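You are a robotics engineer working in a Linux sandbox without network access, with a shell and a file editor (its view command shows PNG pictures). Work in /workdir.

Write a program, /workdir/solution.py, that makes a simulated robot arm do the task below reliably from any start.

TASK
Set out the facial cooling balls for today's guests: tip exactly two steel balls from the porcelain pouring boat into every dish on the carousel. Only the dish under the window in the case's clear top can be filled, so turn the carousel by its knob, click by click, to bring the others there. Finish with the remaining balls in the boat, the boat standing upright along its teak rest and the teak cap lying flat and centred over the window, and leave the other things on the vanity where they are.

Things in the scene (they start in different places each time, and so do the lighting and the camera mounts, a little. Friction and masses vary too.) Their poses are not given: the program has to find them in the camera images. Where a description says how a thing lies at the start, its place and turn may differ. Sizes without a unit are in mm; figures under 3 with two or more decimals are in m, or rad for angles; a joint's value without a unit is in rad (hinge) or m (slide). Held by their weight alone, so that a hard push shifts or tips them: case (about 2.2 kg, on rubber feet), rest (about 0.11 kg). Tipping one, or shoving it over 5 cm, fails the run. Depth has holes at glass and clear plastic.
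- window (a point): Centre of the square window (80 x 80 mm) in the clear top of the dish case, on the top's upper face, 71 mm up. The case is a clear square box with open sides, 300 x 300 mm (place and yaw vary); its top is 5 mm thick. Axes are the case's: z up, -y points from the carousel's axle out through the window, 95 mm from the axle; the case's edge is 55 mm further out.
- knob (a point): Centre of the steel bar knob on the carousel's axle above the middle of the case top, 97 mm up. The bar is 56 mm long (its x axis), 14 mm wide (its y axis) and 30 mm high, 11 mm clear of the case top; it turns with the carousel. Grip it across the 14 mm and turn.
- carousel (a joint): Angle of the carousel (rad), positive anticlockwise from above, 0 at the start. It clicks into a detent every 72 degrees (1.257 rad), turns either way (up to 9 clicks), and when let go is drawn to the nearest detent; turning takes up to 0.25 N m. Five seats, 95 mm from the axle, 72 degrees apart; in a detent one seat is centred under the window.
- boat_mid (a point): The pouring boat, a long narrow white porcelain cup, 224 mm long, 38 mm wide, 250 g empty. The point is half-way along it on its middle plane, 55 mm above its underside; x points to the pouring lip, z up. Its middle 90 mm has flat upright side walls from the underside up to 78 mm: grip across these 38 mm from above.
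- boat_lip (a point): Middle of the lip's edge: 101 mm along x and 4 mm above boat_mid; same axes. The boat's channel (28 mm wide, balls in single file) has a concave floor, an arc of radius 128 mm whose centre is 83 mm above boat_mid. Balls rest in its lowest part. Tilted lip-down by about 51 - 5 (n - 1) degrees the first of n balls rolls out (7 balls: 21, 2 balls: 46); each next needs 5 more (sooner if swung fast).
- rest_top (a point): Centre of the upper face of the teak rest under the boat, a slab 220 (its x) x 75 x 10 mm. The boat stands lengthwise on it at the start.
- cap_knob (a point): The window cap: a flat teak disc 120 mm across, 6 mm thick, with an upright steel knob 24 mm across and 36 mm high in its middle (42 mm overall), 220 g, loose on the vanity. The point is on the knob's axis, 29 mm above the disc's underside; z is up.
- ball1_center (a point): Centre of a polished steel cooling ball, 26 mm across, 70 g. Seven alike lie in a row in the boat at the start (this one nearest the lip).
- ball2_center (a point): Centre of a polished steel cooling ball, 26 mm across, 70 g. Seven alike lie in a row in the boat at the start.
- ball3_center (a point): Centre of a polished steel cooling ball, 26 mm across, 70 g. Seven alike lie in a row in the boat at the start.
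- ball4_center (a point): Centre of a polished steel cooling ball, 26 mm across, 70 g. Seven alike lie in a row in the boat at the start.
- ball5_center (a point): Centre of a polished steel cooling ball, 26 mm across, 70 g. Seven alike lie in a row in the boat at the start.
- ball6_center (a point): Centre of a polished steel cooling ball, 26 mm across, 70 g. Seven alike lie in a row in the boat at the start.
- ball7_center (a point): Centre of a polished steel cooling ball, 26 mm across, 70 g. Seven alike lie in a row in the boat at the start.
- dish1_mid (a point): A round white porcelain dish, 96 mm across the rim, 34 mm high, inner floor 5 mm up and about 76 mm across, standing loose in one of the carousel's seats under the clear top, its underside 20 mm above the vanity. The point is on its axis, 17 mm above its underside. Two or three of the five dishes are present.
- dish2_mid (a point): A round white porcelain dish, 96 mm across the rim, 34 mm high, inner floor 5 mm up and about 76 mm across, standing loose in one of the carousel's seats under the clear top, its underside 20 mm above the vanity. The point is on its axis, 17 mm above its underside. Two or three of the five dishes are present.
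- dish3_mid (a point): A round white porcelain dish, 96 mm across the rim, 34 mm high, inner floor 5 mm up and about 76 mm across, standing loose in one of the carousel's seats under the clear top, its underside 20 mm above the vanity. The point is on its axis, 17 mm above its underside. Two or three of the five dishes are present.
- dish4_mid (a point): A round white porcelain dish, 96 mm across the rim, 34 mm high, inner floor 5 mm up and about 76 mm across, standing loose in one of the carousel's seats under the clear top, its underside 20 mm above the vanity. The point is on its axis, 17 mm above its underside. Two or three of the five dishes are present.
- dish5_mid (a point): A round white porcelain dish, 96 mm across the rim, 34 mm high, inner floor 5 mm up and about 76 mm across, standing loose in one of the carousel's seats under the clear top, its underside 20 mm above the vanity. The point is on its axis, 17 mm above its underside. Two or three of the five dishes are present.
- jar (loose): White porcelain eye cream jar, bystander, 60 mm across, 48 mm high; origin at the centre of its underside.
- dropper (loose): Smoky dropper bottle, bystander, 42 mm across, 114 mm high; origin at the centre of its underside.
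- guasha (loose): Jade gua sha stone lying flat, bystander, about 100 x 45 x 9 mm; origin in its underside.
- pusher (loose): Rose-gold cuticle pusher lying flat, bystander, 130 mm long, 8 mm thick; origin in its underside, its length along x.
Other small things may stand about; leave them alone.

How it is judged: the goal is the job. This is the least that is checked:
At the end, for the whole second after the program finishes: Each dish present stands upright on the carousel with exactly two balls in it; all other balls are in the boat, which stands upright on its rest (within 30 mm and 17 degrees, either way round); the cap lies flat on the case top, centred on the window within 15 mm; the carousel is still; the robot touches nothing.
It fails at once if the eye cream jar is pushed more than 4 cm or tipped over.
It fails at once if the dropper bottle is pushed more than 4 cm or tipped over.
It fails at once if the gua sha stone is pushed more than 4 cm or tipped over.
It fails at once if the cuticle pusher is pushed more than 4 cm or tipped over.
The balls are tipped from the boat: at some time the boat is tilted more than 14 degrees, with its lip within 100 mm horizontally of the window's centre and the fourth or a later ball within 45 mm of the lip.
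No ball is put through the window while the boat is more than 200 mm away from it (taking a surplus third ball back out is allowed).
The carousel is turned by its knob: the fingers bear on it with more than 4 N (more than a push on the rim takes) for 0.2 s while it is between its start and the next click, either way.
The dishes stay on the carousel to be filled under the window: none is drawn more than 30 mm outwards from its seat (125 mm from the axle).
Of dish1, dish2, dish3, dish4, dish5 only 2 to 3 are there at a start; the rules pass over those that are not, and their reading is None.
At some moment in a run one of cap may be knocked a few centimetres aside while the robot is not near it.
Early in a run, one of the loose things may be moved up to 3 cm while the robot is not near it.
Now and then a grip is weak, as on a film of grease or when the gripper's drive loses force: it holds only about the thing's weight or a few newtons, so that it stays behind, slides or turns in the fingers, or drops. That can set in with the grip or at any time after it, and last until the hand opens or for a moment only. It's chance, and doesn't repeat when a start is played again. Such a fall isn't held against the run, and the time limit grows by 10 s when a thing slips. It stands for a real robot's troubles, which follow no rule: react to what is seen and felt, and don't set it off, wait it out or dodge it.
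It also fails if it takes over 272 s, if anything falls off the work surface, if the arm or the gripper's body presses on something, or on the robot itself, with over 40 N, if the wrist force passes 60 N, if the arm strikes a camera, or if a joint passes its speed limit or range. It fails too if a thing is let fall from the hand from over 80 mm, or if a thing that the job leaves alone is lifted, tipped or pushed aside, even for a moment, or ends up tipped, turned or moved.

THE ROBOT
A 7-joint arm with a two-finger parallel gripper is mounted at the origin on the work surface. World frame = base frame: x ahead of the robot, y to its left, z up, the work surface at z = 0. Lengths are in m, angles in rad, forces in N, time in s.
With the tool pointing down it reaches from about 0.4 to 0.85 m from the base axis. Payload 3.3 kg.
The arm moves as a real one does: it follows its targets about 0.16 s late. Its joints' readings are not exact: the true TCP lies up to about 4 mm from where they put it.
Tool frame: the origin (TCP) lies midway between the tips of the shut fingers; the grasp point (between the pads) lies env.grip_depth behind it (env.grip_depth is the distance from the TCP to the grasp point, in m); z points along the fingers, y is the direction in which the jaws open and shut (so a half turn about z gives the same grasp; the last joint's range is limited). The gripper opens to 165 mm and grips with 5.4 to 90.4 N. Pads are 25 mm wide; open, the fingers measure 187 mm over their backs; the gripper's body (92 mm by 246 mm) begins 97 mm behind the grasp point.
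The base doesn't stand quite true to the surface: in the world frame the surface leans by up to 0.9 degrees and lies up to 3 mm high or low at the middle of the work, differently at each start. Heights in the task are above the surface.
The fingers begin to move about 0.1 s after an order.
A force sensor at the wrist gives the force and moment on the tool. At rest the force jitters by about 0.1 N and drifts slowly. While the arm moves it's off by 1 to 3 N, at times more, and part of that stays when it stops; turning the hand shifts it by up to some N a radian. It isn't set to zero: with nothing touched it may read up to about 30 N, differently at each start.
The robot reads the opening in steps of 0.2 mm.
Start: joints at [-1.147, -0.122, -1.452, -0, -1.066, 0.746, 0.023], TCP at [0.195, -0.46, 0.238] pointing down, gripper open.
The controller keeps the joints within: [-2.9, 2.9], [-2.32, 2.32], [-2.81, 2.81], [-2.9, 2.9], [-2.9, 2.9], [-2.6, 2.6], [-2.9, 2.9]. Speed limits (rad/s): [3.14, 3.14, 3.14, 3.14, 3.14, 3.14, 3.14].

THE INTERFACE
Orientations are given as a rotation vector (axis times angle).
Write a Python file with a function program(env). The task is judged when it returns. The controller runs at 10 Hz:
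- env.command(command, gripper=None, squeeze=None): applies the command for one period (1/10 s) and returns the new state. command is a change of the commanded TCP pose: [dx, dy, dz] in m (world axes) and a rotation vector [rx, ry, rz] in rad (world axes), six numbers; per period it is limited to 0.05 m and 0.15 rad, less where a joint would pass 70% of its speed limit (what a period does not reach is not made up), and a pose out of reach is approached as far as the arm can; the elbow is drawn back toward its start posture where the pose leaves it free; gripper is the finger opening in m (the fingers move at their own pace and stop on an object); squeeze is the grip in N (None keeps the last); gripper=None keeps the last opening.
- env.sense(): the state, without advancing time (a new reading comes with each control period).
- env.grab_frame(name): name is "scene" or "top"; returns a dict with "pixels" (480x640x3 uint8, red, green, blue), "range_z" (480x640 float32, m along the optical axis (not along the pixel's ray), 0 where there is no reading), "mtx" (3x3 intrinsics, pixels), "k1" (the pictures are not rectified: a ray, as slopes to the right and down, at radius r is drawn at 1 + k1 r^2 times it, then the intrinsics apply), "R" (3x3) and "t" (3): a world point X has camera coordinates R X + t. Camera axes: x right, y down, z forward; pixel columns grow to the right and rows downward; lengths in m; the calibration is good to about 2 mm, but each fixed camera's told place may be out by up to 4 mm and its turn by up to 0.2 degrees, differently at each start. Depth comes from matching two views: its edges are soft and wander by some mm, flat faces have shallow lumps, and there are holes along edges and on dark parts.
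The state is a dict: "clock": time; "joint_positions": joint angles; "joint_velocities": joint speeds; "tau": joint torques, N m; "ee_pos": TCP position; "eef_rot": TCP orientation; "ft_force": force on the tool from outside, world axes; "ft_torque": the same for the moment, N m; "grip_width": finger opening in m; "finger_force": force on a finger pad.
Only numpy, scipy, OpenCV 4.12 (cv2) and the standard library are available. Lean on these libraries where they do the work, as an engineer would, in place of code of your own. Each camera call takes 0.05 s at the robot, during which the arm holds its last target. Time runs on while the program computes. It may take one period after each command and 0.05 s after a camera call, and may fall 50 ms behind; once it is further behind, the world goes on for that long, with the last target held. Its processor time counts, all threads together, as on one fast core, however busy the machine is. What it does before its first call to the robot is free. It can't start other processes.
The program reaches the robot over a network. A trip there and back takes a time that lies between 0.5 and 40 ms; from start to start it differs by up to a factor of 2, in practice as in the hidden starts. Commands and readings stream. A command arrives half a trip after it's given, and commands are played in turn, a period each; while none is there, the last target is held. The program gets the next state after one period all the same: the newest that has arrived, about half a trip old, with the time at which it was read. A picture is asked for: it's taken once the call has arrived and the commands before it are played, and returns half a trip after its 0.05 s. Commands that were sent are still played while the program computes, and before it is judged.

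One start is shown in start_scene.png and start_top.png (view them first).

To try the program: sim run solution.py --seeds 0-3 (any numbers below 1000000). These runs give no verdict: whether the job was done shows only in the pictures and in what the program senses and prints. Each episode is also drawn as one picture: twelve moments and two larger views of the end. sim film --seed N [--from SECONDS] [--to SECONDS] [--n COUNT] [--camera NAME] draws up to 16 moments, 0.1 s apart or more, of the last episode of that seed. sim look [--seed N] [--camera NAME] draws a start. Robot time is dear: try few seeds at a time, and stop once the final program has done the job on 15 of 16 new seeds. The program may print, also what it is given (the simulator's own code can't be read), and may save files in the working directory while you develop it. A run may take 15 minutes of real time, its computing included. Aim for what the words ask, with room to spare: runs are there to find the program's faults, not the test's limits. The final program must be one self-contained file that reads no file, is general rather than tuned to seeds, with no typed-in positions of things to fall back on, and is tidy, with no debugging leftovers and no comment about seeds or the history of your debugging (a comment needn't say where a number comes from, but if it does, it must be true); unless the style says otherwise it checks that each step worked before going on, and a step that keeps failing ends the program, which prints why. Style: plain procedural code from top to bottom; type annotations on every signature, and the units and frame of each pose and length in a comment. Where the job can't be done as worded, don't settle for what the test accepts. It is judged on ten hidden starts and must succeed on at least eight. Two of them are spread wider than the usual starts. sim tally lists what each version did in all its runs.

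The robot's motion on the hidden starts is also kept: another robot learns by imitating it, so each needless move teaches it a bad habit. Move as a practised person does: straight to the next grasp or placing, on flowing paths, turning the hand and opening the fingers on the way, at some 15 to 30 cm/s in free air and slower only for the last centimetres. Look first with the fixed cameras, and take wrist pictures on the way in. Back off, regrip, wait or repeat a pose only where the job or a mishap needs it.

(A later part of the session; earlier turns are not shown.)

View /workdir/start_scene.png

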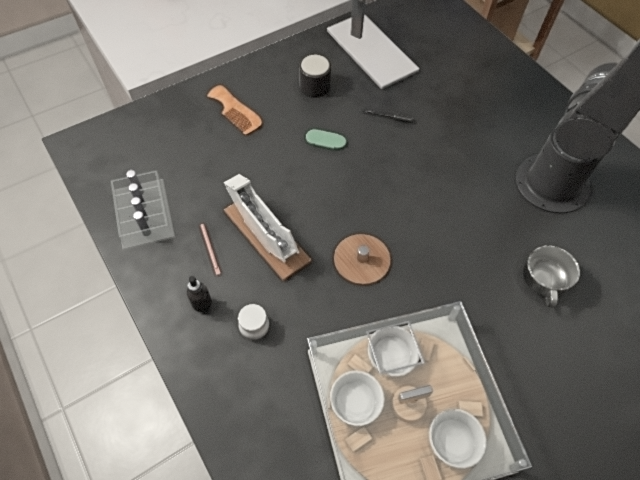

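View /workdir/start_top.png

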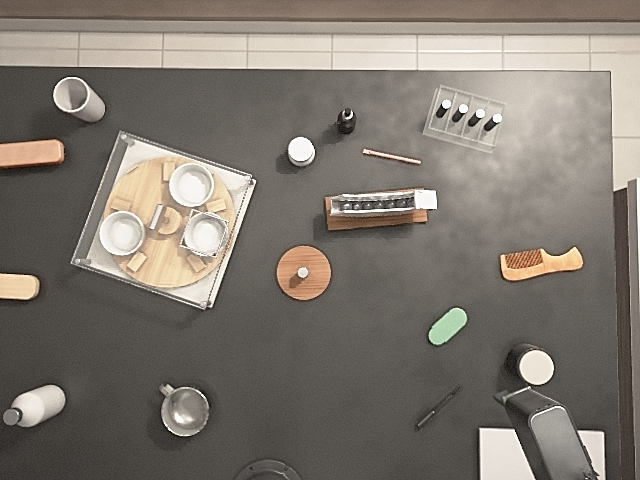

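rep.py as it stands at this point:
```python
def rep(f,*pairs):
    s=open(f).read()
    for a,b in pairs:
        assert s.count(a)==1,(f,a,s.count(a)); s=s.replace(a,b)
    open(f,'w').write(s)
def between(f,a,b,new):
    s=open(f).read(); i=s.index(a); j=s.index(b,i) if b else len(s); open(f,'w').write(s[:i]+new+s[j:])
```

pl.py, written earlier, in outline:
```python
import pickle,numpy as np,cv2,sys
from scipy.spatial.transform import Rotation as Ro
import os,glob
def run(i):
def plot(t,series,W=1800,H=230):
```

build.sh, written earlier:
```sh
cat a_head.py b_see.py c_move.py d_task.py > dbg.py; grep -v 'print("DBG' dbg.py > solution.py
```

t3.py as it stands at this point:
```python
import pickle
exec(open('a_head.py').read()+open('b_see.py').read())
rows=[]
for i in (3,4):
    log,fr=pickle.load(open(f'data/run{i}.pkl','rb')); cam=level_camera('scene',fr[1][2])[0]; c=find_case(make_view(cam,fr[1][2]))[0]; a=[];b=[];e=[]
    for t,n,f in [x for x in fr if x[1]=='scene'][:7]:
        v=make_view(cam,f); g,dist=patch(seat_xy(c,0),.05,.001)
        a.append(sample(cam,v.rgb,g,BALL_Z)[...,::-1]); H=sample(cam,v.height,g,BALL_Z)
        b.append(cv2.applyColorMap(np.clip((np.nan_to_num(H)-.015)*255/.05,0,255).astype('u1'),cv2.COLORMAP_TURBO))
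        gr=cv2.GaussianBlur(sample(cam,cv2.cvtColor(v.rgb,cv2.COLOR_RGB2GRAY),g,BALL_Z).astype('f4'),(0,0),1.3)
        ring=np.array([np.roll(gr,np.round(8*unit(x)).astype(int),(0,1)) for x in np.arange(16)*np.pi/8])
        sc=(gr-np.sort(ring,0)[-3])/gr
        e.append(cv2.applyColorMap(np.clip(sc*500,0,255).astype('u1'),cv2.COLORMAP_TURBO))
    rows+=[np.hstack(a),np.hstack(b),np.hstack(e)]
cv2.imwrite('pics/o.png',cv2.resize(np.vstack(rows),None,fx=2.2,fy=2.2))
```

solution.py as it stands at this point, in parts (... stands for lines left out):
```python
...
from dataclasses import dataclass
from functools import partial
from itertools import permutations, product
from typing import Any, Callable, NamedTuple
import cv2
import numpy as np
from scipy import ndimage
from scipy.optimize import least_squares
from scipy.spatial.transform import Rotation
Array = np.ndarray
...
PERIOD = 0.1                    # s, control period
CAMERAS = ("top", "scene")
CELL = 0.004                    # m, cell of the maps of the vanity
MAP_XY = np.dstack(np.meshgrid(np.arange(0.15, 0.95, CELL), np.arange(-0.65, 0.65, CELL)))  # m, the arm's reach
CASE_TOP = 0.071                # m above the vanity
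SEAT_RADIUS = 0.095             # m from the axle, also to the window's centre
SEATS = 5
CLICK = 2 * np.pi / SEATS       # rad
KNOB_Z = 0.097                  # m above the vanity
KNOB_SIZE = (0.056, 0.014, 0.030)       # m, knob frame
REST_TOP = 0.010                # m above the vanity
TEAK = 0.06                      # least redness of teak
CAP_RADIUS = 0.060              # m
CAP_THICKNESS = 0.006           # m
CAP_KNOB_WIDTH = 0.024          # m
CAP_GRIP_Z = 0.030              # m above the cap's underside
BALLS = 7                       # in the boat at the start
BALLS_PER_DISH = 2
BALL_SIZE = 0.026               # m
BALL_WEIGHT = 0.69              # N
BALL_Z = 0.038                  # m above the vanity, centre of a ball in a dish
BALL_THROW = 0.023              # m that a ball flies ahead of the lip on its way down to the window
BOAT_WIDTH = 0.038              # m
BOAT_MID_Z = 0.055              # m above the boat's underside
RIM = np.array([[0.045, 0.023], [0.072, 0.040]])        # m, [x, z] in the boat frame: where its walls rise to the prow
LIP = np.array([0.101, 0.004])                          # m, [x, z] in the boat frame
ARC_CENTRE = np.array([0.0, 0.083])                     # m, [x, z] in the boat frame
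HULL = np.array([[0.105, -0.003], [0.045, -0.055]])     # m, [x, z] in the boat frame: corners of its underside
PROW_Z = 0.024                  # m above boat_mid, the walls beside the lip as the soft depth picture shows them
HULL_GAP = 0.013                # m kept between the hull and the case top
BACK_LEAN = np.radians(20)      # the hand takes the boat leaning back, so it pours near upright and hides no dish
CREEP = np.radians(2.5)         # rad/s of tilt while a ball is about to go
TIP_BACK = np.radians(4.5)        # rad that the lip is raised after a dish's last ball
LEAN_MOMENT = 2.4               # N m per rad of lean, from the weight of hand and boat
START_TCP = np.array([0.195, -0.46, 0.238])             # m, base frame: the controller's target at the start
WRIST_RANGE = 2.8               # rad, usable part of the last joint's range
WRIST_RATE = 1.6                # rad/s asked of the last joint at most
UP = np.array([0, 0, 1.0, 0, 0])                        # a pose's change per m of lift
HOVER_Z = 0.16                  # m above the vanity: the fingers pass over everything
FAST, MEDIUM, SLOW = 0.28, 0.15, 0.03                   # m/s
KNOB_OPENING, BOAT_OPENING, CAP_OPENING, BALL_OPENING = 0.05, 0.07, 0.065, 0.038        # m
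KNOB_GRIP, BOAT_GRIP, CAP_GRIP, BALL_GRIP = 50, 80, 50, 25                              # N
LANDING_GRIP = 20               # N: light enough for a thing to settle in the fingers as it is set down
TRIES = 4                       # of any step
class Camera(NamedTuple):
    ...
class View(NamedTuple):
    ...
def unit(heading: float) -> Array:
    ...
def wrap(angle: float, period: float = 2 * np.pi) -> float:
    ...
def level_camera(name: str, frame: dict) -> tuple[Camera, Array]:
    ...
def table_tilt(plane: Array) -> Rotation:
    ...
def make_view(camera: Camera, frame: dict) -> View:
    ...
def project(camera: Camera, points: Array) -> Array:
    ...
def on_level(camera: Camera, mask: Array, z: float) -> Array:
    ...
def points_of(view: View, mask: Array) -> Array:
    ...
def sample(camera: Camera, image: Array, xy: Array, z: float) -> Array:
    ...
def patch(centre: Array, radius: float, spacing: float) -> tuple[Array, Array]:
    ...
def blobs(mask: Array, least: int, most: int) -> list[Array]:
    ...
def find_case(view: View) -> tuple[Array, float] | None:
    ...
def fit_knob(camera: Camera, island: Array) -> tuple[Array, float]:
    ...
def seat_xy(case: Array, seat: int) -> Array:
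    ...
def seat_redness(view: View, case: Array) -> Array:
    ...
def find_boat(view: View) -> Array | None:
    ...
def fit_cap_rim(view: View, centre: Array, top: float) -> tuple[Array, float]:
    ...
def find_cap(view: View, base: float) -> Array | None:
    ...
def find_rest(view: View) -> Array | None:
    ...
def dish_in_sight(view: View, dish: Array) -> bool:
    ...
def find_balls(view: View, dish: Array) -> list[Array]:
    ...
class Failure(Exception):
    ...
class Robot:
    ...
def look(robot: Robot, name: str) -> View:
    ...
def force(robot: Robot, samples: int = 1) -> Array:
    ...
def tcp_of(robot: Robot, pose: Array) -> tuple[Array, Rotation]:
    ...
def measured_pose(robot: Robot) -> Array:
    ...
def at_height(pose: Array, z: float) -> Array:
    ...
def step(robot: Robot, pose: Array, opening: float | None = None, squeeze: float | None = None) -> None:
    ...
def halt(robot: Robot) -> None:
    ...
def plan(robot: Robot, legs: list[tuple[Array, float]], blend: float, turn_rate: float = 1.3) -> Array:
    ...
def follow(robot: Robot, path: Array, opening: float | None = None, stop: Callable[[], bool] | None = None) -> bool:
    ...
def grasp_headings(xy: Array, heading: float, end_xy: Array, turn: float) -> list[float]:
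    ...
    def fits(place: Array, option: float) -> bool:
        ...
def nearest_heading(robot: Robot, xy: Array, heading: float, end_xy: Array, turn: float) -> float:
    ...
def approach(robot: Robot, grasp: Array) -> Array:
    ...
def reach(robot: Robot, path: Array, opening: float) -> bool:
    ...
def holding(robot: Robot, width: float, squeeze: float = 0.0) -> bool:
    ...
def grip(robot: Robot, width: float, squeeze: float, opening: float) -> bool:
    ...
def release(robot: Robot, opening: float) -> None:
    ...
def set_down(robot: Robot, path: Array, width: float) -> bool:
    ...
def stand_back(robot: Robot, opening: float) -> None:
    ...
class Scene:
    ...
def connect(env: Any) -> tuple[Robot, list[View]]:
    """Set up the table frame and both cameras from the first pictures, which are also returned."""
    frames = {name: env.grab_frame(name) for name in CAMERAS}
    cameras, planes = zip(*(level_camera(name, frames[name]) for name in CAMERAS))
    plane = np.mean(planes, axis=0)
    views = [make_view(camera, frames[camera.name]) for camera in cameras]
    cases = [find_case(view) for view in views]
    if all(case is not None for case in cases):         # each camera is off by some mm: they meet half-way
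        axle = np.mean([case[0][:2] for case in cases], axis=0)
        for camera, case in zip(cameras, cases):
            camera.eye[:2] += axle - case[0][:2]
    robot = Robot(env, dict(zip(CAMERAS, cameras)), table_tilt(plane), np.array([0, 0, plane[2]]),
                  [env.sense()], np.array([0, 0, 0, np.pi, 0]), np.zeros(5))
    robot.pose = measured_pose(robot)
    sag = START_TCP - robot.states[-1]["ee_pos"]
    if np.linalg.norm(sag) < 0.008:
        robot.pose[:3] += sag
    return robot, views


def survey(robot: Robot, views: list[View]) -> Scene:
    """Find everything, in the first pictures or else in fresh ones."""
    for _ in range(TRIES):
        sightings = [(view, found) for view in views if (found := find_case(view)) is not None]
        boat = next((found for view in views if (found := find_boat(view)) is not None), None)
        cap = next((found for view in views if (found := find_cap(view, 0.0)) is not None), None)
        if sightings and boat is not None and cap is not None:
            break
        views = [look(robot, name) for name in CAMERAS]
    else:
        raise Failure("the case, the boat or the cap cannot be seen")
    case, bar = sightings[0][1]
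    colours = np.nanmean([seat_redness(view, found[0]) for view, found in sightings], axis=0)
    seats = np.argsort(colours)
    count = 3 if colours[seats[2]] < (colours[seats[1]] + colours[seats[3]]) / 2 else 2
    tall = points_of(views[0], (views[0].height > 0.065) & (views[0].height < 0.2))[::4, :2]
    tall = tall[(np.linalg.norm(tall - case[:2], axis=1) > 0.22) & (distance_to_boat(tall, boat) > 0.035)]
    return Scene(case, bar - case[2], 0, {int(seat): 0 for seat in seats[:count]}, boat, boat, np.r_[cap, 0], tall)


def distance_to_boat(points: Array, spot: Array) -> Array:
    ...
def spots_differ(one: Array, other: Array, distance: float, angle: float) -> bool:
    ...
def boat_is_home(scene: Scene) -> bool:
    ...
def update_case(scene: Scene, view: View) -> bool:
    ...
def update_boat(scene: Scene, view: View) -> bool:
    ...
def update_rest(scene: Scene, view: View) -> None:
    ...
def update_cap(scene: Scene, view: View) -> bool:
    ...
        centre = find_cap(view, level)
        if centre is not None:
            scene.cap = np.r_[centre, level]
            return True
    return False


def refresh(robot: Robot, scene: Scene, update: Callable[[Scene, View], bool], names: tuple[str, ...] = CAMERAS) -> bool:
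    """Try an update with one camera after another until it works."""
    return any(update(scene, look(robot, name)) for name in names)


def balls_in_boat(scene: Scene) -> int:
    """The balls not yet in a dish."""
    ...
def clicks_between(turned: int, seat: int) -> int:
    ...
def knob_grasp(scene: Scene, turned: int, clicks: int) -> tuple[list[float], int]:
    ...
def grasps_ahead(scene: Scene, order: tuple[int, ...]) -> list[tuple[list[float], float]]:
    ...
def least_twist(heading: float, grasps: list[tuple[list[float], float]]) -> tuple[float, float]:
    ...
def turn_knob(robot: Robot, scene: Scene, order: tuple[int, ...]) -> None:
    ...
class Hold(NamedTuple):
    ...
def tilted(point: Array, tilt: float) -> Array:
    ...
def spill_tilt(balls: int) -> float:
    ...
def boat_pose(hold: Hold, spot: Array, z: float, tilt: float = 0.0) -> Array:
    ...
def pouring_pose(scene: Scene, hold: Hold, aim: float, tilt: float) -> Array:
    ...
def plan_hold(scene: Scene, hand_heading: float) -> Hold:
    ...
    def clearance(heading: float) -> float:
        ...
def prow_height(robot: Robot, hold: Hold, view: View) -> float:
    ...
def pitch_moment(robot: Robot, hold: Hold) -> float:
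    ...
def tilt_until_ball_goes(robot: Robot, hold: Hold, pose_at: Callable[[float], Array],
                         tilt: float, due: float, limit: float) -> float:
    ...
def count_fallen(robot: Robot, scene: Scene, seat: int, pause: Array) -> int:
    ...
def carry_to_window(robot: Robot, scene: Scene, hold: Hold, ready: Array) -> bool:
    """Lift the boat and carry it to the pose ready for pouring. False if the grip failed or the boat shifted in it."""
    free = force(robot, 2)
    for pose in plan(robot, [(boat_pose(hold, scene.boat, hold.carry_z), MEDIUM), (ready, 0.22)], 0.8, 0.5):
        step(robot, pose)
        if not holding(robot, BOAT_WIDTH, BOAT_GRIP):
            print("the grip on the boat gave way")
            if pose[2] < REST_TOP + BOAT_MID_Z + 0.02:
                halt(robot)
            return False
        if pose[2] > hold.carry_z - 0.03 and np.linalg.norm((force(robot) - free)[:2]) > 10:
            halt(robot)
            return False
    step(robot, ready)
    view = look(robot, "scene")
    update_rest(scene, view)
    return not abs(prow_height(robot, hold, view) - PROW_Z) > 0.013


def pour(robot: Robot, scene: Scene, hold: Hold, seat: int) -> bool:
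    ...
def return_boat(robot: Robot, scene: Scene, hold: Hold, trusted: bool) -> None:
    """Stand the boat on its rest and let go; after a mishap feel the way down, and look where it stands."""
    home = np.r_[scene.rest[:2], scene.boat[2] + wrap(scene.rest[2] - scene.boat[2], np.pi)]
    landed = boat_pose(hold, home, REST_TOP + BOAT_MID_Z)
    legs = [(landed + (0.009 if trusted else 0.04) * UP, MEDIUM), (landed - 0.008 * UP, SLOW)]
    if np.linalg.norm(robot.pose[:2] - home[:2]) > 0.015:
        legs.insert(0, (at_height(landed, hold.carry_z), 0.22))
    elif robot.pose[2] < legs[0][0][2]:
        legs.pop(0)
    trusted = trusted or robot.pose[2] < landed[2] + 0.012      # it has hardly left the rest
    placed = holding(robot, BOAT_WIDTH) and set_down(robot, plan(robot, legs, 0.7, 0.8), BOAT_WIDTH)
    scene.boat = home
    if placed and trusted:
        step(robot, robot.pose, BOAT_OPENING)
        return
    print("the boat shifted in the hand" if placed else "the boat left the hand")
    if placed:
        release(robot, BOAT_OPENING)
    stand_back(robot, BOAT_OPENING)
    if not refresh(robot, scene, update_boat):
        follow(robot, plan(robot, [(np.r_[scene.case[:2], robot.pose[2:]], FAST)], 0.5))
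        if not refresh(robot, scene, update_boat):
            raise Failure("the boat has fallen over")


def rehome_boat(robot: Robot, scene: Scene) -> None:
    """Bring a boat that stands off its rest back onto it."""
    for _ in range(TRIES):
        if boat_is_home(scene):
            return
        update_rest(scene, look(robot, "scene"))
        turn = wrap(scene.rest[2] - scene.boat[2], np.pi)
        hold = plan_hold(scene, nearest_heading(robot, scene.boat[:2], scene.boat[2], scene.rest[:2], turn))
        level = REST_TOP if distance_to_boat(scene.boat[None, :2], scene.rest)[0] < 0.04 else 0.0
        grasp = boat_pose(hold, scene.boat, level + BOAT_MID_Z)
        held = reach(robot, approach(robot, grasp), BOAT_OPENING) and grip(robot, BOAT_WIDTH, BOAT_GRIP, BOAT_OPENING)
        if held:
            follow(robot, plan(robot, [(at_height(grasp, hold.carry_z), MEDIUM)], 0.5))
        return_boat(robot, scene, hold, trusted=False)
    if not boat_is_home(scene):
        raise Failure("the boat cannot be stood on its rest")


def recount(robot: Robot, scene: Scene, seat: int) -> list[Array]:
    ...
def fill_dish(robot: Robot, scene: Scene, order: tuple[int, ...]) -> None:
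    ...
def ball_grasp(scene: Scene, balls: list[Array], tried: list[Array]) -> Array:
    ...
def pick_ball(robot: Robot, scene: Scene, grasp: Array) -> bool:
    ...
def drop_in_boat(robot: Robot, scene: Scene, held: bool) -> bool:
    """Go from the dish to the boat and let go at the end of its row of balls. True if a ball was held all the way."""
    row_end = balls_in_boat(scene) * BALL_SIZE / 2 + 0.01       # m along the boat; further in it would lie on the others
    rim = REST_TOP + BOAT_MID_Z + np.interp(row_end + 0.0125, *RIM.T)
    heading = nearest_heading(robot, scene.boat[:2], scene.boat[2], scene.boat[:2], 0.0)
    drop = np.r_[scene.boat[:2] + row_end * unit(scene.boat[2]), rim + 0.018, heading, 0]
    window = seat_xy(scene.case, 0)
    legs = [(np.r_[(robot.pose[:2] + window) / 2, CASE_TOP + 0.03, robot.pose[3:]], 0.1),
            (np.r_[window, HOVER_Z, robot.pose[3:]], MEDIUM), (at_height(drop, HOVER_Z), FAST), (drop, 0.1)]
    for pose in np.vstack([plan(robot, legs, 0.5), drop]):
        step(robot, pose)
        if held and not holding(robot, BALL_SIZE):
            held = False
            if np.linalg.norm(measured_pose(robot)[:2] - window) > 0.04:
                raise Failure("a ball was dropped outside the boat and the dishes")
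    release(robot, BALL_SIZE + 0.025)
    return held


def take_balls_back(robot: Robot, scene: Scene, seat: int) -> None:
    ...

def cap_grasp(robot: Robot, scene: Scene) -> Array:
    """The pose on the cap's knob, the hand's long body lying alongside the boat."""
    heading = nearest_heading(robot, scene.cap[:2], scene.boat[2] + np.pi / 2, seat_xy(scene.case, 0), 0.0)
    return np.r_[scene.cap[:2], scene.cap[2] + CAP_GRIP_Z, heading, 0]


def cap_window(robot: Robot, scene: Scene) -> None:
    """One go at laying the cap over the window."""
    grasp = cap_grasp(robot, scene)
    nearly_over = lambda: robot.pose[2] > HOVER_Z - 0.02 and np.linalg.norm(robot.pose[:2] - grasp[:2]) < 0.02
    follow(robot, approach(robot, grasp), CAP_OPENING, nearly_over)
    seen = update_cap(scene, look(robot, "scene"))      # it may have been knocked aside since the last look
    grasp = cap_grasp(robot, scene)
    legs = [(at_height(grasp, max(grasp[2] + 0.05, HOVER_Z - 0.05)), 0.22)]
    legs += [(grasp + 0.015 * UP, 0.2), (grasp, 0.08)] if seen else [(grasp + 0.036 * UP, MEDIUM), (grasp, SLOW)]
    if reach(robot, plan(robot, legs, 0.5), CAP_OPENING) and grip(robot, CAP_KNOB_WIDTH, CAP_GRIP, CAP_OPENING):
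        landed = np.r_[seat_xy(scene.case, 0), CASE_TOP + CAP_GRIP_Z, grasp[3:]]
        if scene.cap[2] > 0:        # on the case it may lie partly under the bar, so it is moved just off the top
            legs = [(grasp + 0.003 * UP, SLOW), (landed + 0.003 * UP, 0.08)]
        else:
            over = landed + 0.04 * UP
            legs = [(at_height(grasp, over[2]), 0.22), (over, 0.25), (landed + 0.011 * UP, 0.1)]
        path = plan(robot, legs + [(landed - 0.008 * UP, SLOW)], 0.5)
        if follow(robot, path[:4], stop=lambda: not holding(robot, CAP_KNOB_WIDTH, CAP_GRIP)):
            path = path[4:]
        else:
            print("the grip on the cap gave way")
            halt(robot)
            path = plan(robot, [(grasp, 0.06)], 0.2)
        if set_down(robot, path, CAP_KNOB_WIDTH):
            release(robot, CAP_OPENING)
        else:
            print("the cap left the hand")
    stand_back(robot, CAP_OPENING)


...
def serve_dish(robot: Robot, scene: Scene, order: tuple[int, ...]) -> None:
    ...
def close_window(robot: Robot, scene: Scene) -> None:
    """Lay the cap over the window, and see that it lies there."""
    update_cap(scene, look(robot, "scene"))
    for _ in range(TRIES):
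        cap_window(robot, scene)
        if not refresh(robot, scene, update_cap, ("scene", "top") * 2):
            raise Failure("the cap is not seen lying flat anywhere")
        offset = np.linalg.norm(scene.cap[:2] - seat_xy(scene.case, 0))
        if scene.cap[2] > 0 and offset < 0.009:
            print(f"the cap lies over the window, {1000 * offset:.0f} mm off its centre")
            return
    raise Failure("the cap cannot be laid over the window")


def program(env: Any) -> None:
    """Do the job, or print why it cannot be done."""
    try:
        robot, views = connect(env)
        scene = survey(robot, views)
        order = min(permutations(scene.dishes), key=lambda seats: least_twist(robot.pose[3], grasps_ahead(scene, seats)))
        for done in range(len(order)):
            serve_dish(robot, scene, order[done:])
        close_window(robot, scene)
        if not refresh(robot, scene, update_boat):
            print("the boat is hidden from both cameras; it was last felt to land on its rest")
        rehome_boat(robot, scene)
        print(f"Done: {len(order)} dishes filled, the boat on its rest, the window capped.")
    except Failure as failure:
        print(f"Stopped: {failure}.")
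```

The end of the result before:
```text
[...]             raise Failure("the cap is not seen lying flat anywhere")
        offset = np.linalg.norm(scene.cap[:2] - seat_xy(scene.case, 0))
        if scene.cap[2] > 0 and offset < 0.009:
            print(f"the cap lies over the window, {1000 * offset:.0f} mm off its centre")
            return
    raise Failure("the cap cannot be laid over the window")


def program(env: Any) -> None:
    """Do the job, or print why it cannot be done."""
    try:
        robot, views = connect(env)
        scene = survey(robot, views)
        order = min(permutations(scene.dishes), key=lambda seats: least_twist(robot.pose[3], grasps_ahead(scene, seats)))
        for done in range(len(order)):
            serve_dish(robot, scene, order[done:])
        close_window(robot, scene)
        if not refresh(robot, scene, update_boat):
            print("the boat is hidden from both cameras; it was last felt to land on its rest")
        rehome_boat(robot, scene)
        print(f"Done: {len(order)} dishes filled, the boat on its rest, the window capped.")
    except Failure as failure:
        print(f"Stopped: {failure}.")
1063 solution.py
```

```bash
cd /workdir; python3 - <<'E'
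from rep import *
rep('d_task.py',('''Callable[[Scene, View], bool], names: tuple[str, ...] = CAMERAS) -> bool:''','''Callable[[Scene, View], bool],
            names: tuple[str, ...] = CAMERAS) -> bool:'''),
("# m along the boat; further in it would lie on the others","# m along the boat; further in it would lie on top"),
('''        order = min(permutations(scene.dishes), key=''','''        order = min(permutations(scene.dishes),
                    key='''),
('''    nearly_over = lambda: robot.pose[2] > HOVER_Z - 0.02 and np.linalg.norm(robot.pose[:2] - grasp[:2]) < 0.02
    follow(robot, approach(robot, grasp), CAP_OPENING, nearly_over)
''','''    for pose in approach(robot, grasp):
        step(robot, pose, CAP_OPENING)
        if np.linalg.norm(pose[:2] - grasp[:2]) < 0.02:
            break
'''),
('''def cap_window(robot: Robot, scene: Scene) -> None:
    """One go at laying the cap over the window."""''','''def lay_cap(robot: Robot, scene: Scene, target: Array) -> None:
    """One go at laying the cap on the case top at a target [x, y] (m)."""'''),
("landed = np.r_[seat_xy(scene.case, 0), CASE_TOP","landed = np.r_[target, CASE_TOP"),
('''    for _ in range(TRIES):
        cap_window(robot, scene)
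''','''    window = target = seat_xy(scene.case, 0)
    for _ in range(TRIES):
        lay_cap(robot, scene, target)
'''),
("offset = np.linalg.norm(scene.cap[:2] - seat_xy(scene.case, 0))","offset = np.linalg.norm(scene.cap[:2] - window)"),
('''            return
    raise Failure("the cap cannot''','''            return
        if offset < 0.02:
            target = target - (scene.cap[:2] - window) / 2
    raise Failure("the cap cannot'''),
('"the boat has fallen over"','"the boat is not seen standing anywhere"'),
('''    return not abs(prow_height(robot, hold, view) - PROW_Z) > 0.013''','''    shift = prow_height(robot, hold, view) - PROW_Z
    return np.isnan(shift) or abs(shift) < 0.013'''),
('''    sag = START''','''    sag = START'''),
('''        robot.pose[:3] += sag''','''        robot.pose[:3] += sag       # commands are changes of the target, which the arm hangs a little below at first'''),
)
E
sh build.sh; awk 'length>120{print FILENAME": "FNR}' solution.py; time sim run solution.py --seeds 100-107
```

```text
seed 100: ran (67.38 s, 0.06 s of it while the program computed)
  peaks (forces smoothed over 0.04 s; joint_speed as a share of its limit): {'wrist_N': 19.23, 'joint_speed': 0.6}
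  printed:
    the dish in seat 0 has its 2 balls
    the dish in seat 1 has its 2 balls
    the dish in seat 2 has its 2 balls
    the cap lies over the window, 3 mm off its centre
    Done: 3 dishes filled, the boat on its rest, the window capped.
seed 101: ran (60.83 s, 0.06 s of it while the program computed)
  peaks (forces smoothed over 0.04 s; joint_speed as a share of its limit): {'wrist_N': 17.78, 'joint_speed': 0.65}
  printed:
    the dish in seat 0 has its 2 balls
    the dish in seat 1 has its 2 balls
    the dish in seat 3 has its 2 balls
    the cap lies over the window, 1 mm off its centre
    Done: 3 dishes filled, the boat on its rest, the window capped.
seed 102: ran (50.98 s, 0.07 s of it while the program computed)
  peaks (forces smoothed over 0.04 s; joint_speed as a share of its limit): {'wrist_N': 17.67, 'joint_speed': 0.4}
  printed:
    the dish in seat 1 has its 2 balls
    the dish in seat 4 has its 2 balls
    the cap lies over the window, 4 mm off its centre
    Done: 2 dishes filled, the boat on its rest, the window capped.
seed 103: ran (49.8 s, 0.06 s of it while the program computed)
  peaks (forces smoothed over 0.04 s; joint_speed as a share of its limit): {'wrist_N': 15.37, 'joint_speed': 0.62}
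  printed:
    the dish in seat 3 has its 2 balls
    the dish in seat 2 has its 2 balls
    the cap lies over the window, 1 mm off its centre
    Done: 2 dishes filled, the boat on its rest, the window capped.
seed 104: ran (62.16 s)
  peaks (forces smoothed over 0.04 s; joint_speed as a share of its limit): {'wrist_N': 19.84, 'joint_speed': 0.51}
  printed:
    the dish in seat 0 has its 2 balls
    the dish in seat 4 has its 2 balls
    the dish in seat 2 has its 2 balls
    the cap lies over the window, 1 mm off its centre
    Done: 3 dishes filled, the boat on its rest, the window capped.
seed 105: ran (60.83 s, 0.05 s of it while the program computed)
  peaks (forces smoothed over 0.04 s; joint_speed as a share of its limit): {'wrist_N': 16.35, 'joint_speed': 0.4}
  printed:
    the dish in seat 0 has its 2 balls
    the dish in seat 4 has its 2 balls
    the dish in seat 3 has its 2 balls
    the cap lies over the window, 3 mm off its centre
    Done: 3 dishes filled, the boat on its rest, the window capped.
seed 106: ran (37.31 s)
  peaks (forces smoothed over 0.04 s; joint_speed as a share of its limit): {'wrist_N': 16.38, 'joint_speed': 0.51}
  printed:
    the dish in seat 0 has its 2 balls
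    the dish in seat 4 has its 2 balls
    the cap lies over the window, 2 mm off its centre
    Done: 2 dishes filled, the boat on its rest, the window capped.
seed 107: ran (61.31 s)
  peaks (forces smoothed over 0.04 s; joint_speed as a share of its limit): {'wrist_N': 20.64, 'joint_speed': 0.4}
  printed:
    the dish in seat 0 has its 2 balls
    the dish in seat 1 has its 2 balls
    the dish in seat 2 has its 2 balls
    the cap lies over the window, 4 mm off its centre
    Done: 3 dishes filled, the boat on its rest, the window capped.
seed 100 drawn, picture: /workdir/pics/film_44_100.png
seed 101 drawn, picture: /workdir/pics/film_44_101.png
seed 102 drawn, picture: /workdir/pics/film_44_102.png
seed 103 drawn, picture: /workdir/pics/film_44_103.png
seed 104 drawn, picture: /workdir/pics/film_44_104.png
seed 105 drawn, picture: /workdir/pics/film_44_105.png
seed 106 drawn, picture: /workdir/pics/film_44_106.png
seed 107 drawn, picture: /workdir/pics/film_44_107.png
8 run

real	6m20.991s
user	0m0.053s
sys	0m0.009s
```

```bash
cd /workdir; cat > ends.py <<'E'
import cv2,numpy as np,sys,glob
ims=[]
for s in sys.argv[1:]:
    f=sorted(glob.glob(f'pics/film_*_{s}.png'))[-1]; im=cv2.imread(f)[675:]
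    a=cv2.resize(np.hstack([im[80:350,40:480],im[110:450,740:1120][:340][::1][:340]][:1]),None,fx=1.25,fy=1.25,interpolation=cv2.INTER_CUBIC)
    b=cv2.resize(im[110:450,740:1120],(377,a.shape[0])); x=np.hstack([a,b]); cv2.putText(x,s,(5,25),0,.8,(0,0,255),2); ims.append(x)
cv2.imwrite('pics/o.png',np.vstack([np.hstack(ims[k:k+2]) for k in range(0,len(ims),2)]))
E
python3 ends.py 100 101 102 103 104 105 106 107
```

View /workdir/pics/o.png

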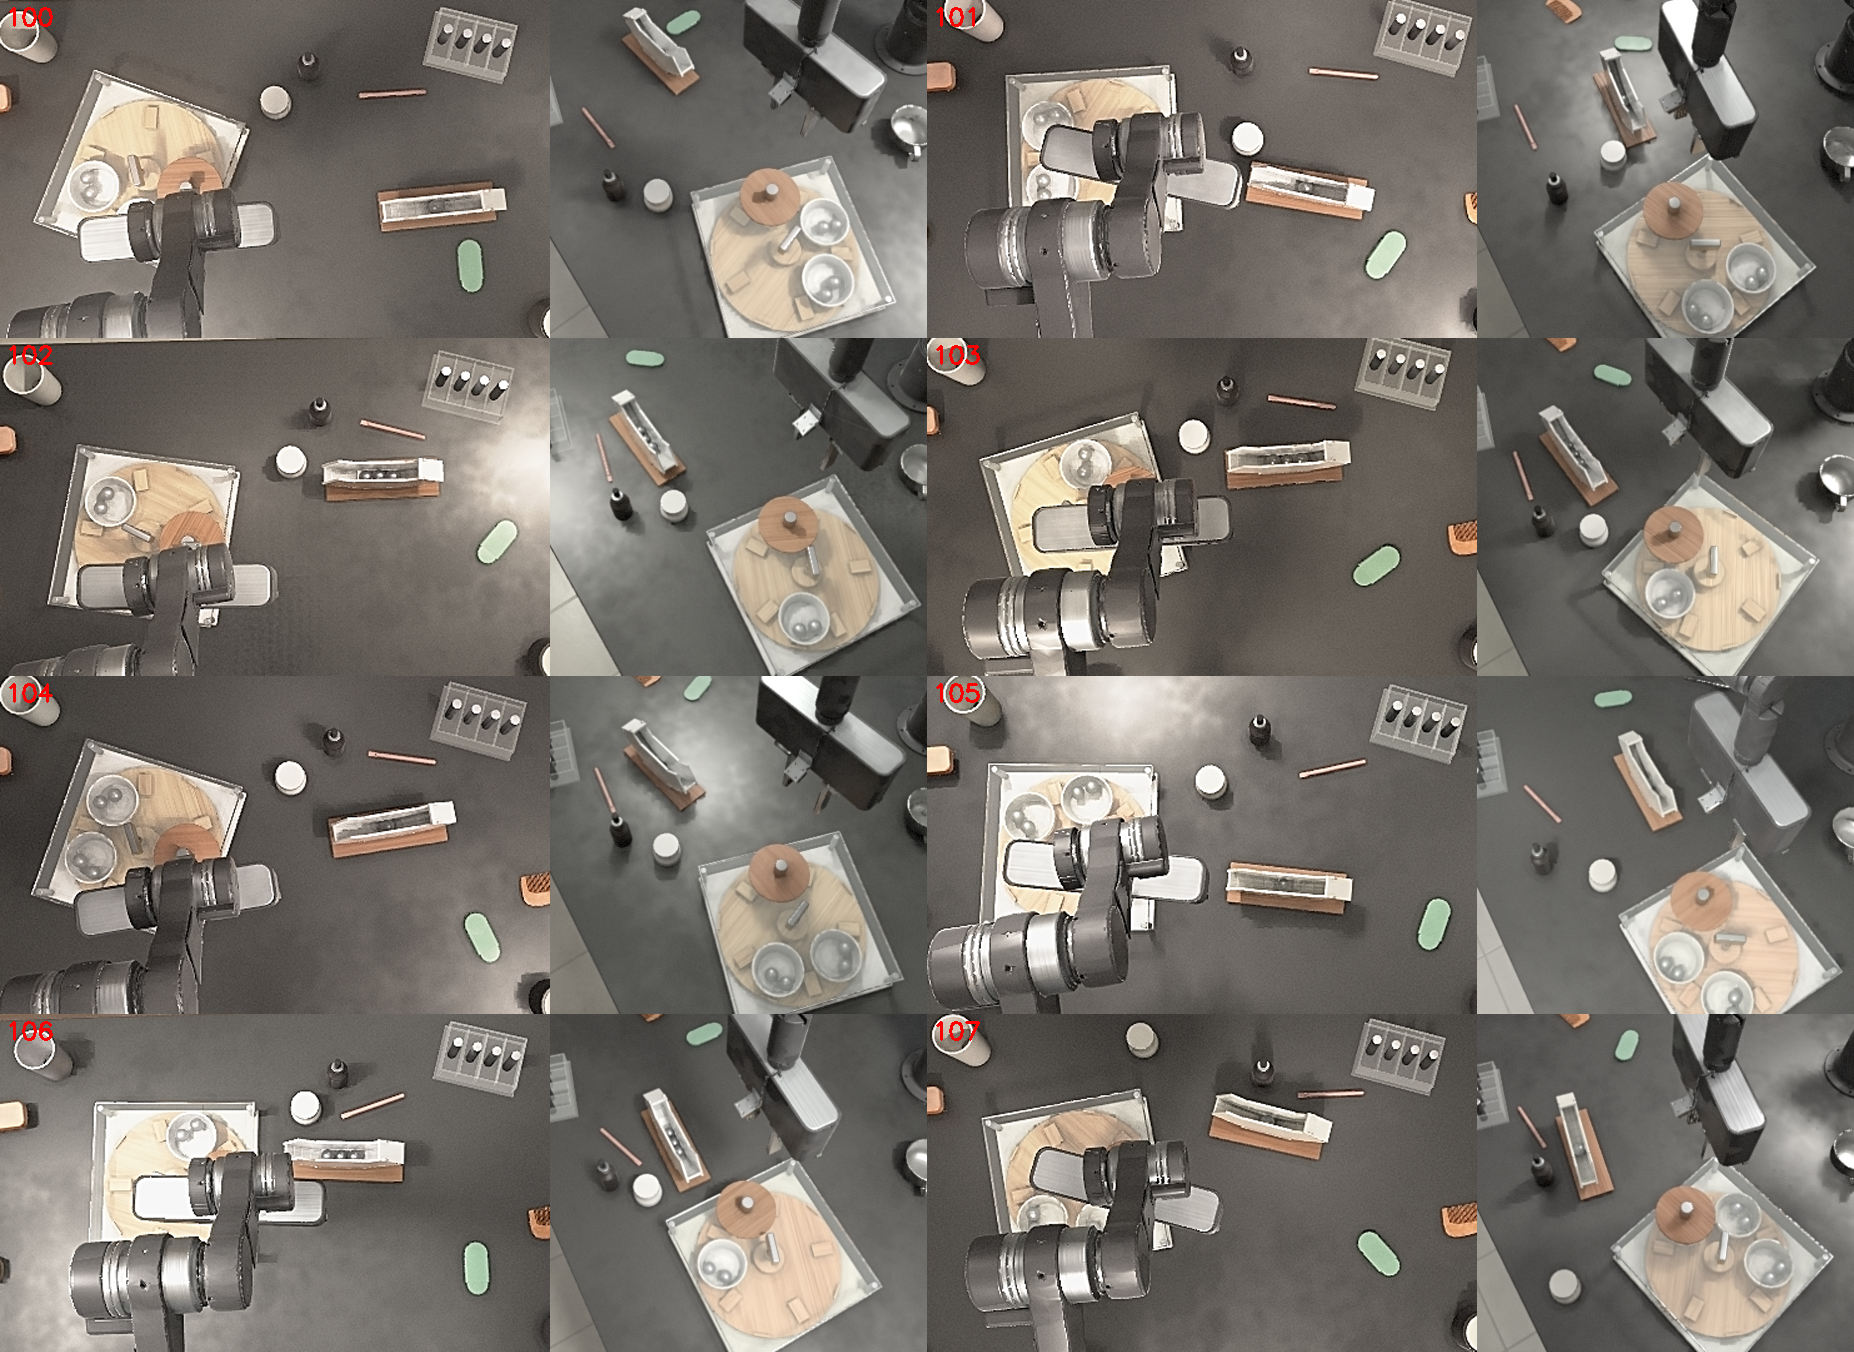

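```bash
cd /workdir; python3 - <<'E'
from pl import *
for i in (10,6,0,5):
    log,fr=run(i); t=np.array([l['clock'] for l in log]); q=np.array([l['joint_positions'] for l in log]); v=np.array([l['joint_velocities'] for l in log])
    k,j=np.unravel_index(abs(v).argmax(),v.shape); print(i,t[k],j,v[k-3:k+4,j].round(2),(np.diff(q[k-3:k+4,j])/.1).round(2), abs(q).max(0).round(2))
o=[]
for s in (101,102,103,106,107,104):
    im=cv2.imread(f'pics/film_44_{s}.png'); a=cv2.cvtColor(im[:225,:300],6); b=cv2.cvtColor(im[450:675,900:1200],6)
    o.append(cv2.resize(np.dstack([a,b,b]),None,fx=2,fy=2))
cv2.imwrite('pics/o.png',np.vstack([np.hstack(o[:3]),np.hstack(o[3:])]))
E
```

View /workdir/pics/o.png

```text
10 65.5417 6 [1.7  1.79 1.85 1.88 1.82 1.8  1.61] [1.75 1.82 1.87 1.84 1.82 1.75] [1.15 0.35 1.9  0.34 1.15 0.76 2.47]
6 67.1917 6 [1.74 1.84 1.91 1.97 1.79 1.7  0.82] [1.79 1.88 1.94 1.95 1.75 2.  ] [1.15 0.6  1.87 0.44 1.07 1.03 2.43]
0 32.375 6 [-1.69 -1.85 -1.93 -1.97 -1.97 -1.88 -1.8 ] [-1.78 -1.9  -1.96 -1.97 -1.95 -1.84] [1.15 0.37 1.75 0.32 1.16 0.81 2.15]
5 8.4833 6 [-1.81 -1.85 -1.87 -1.88 -1.85 -1.8  -1.73] [-1.83 -1.86 -1.88 -1.87 -1.83 -1.76] [1.15 0.46 1.71 0.33 1.16 0.92 2.09]
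```

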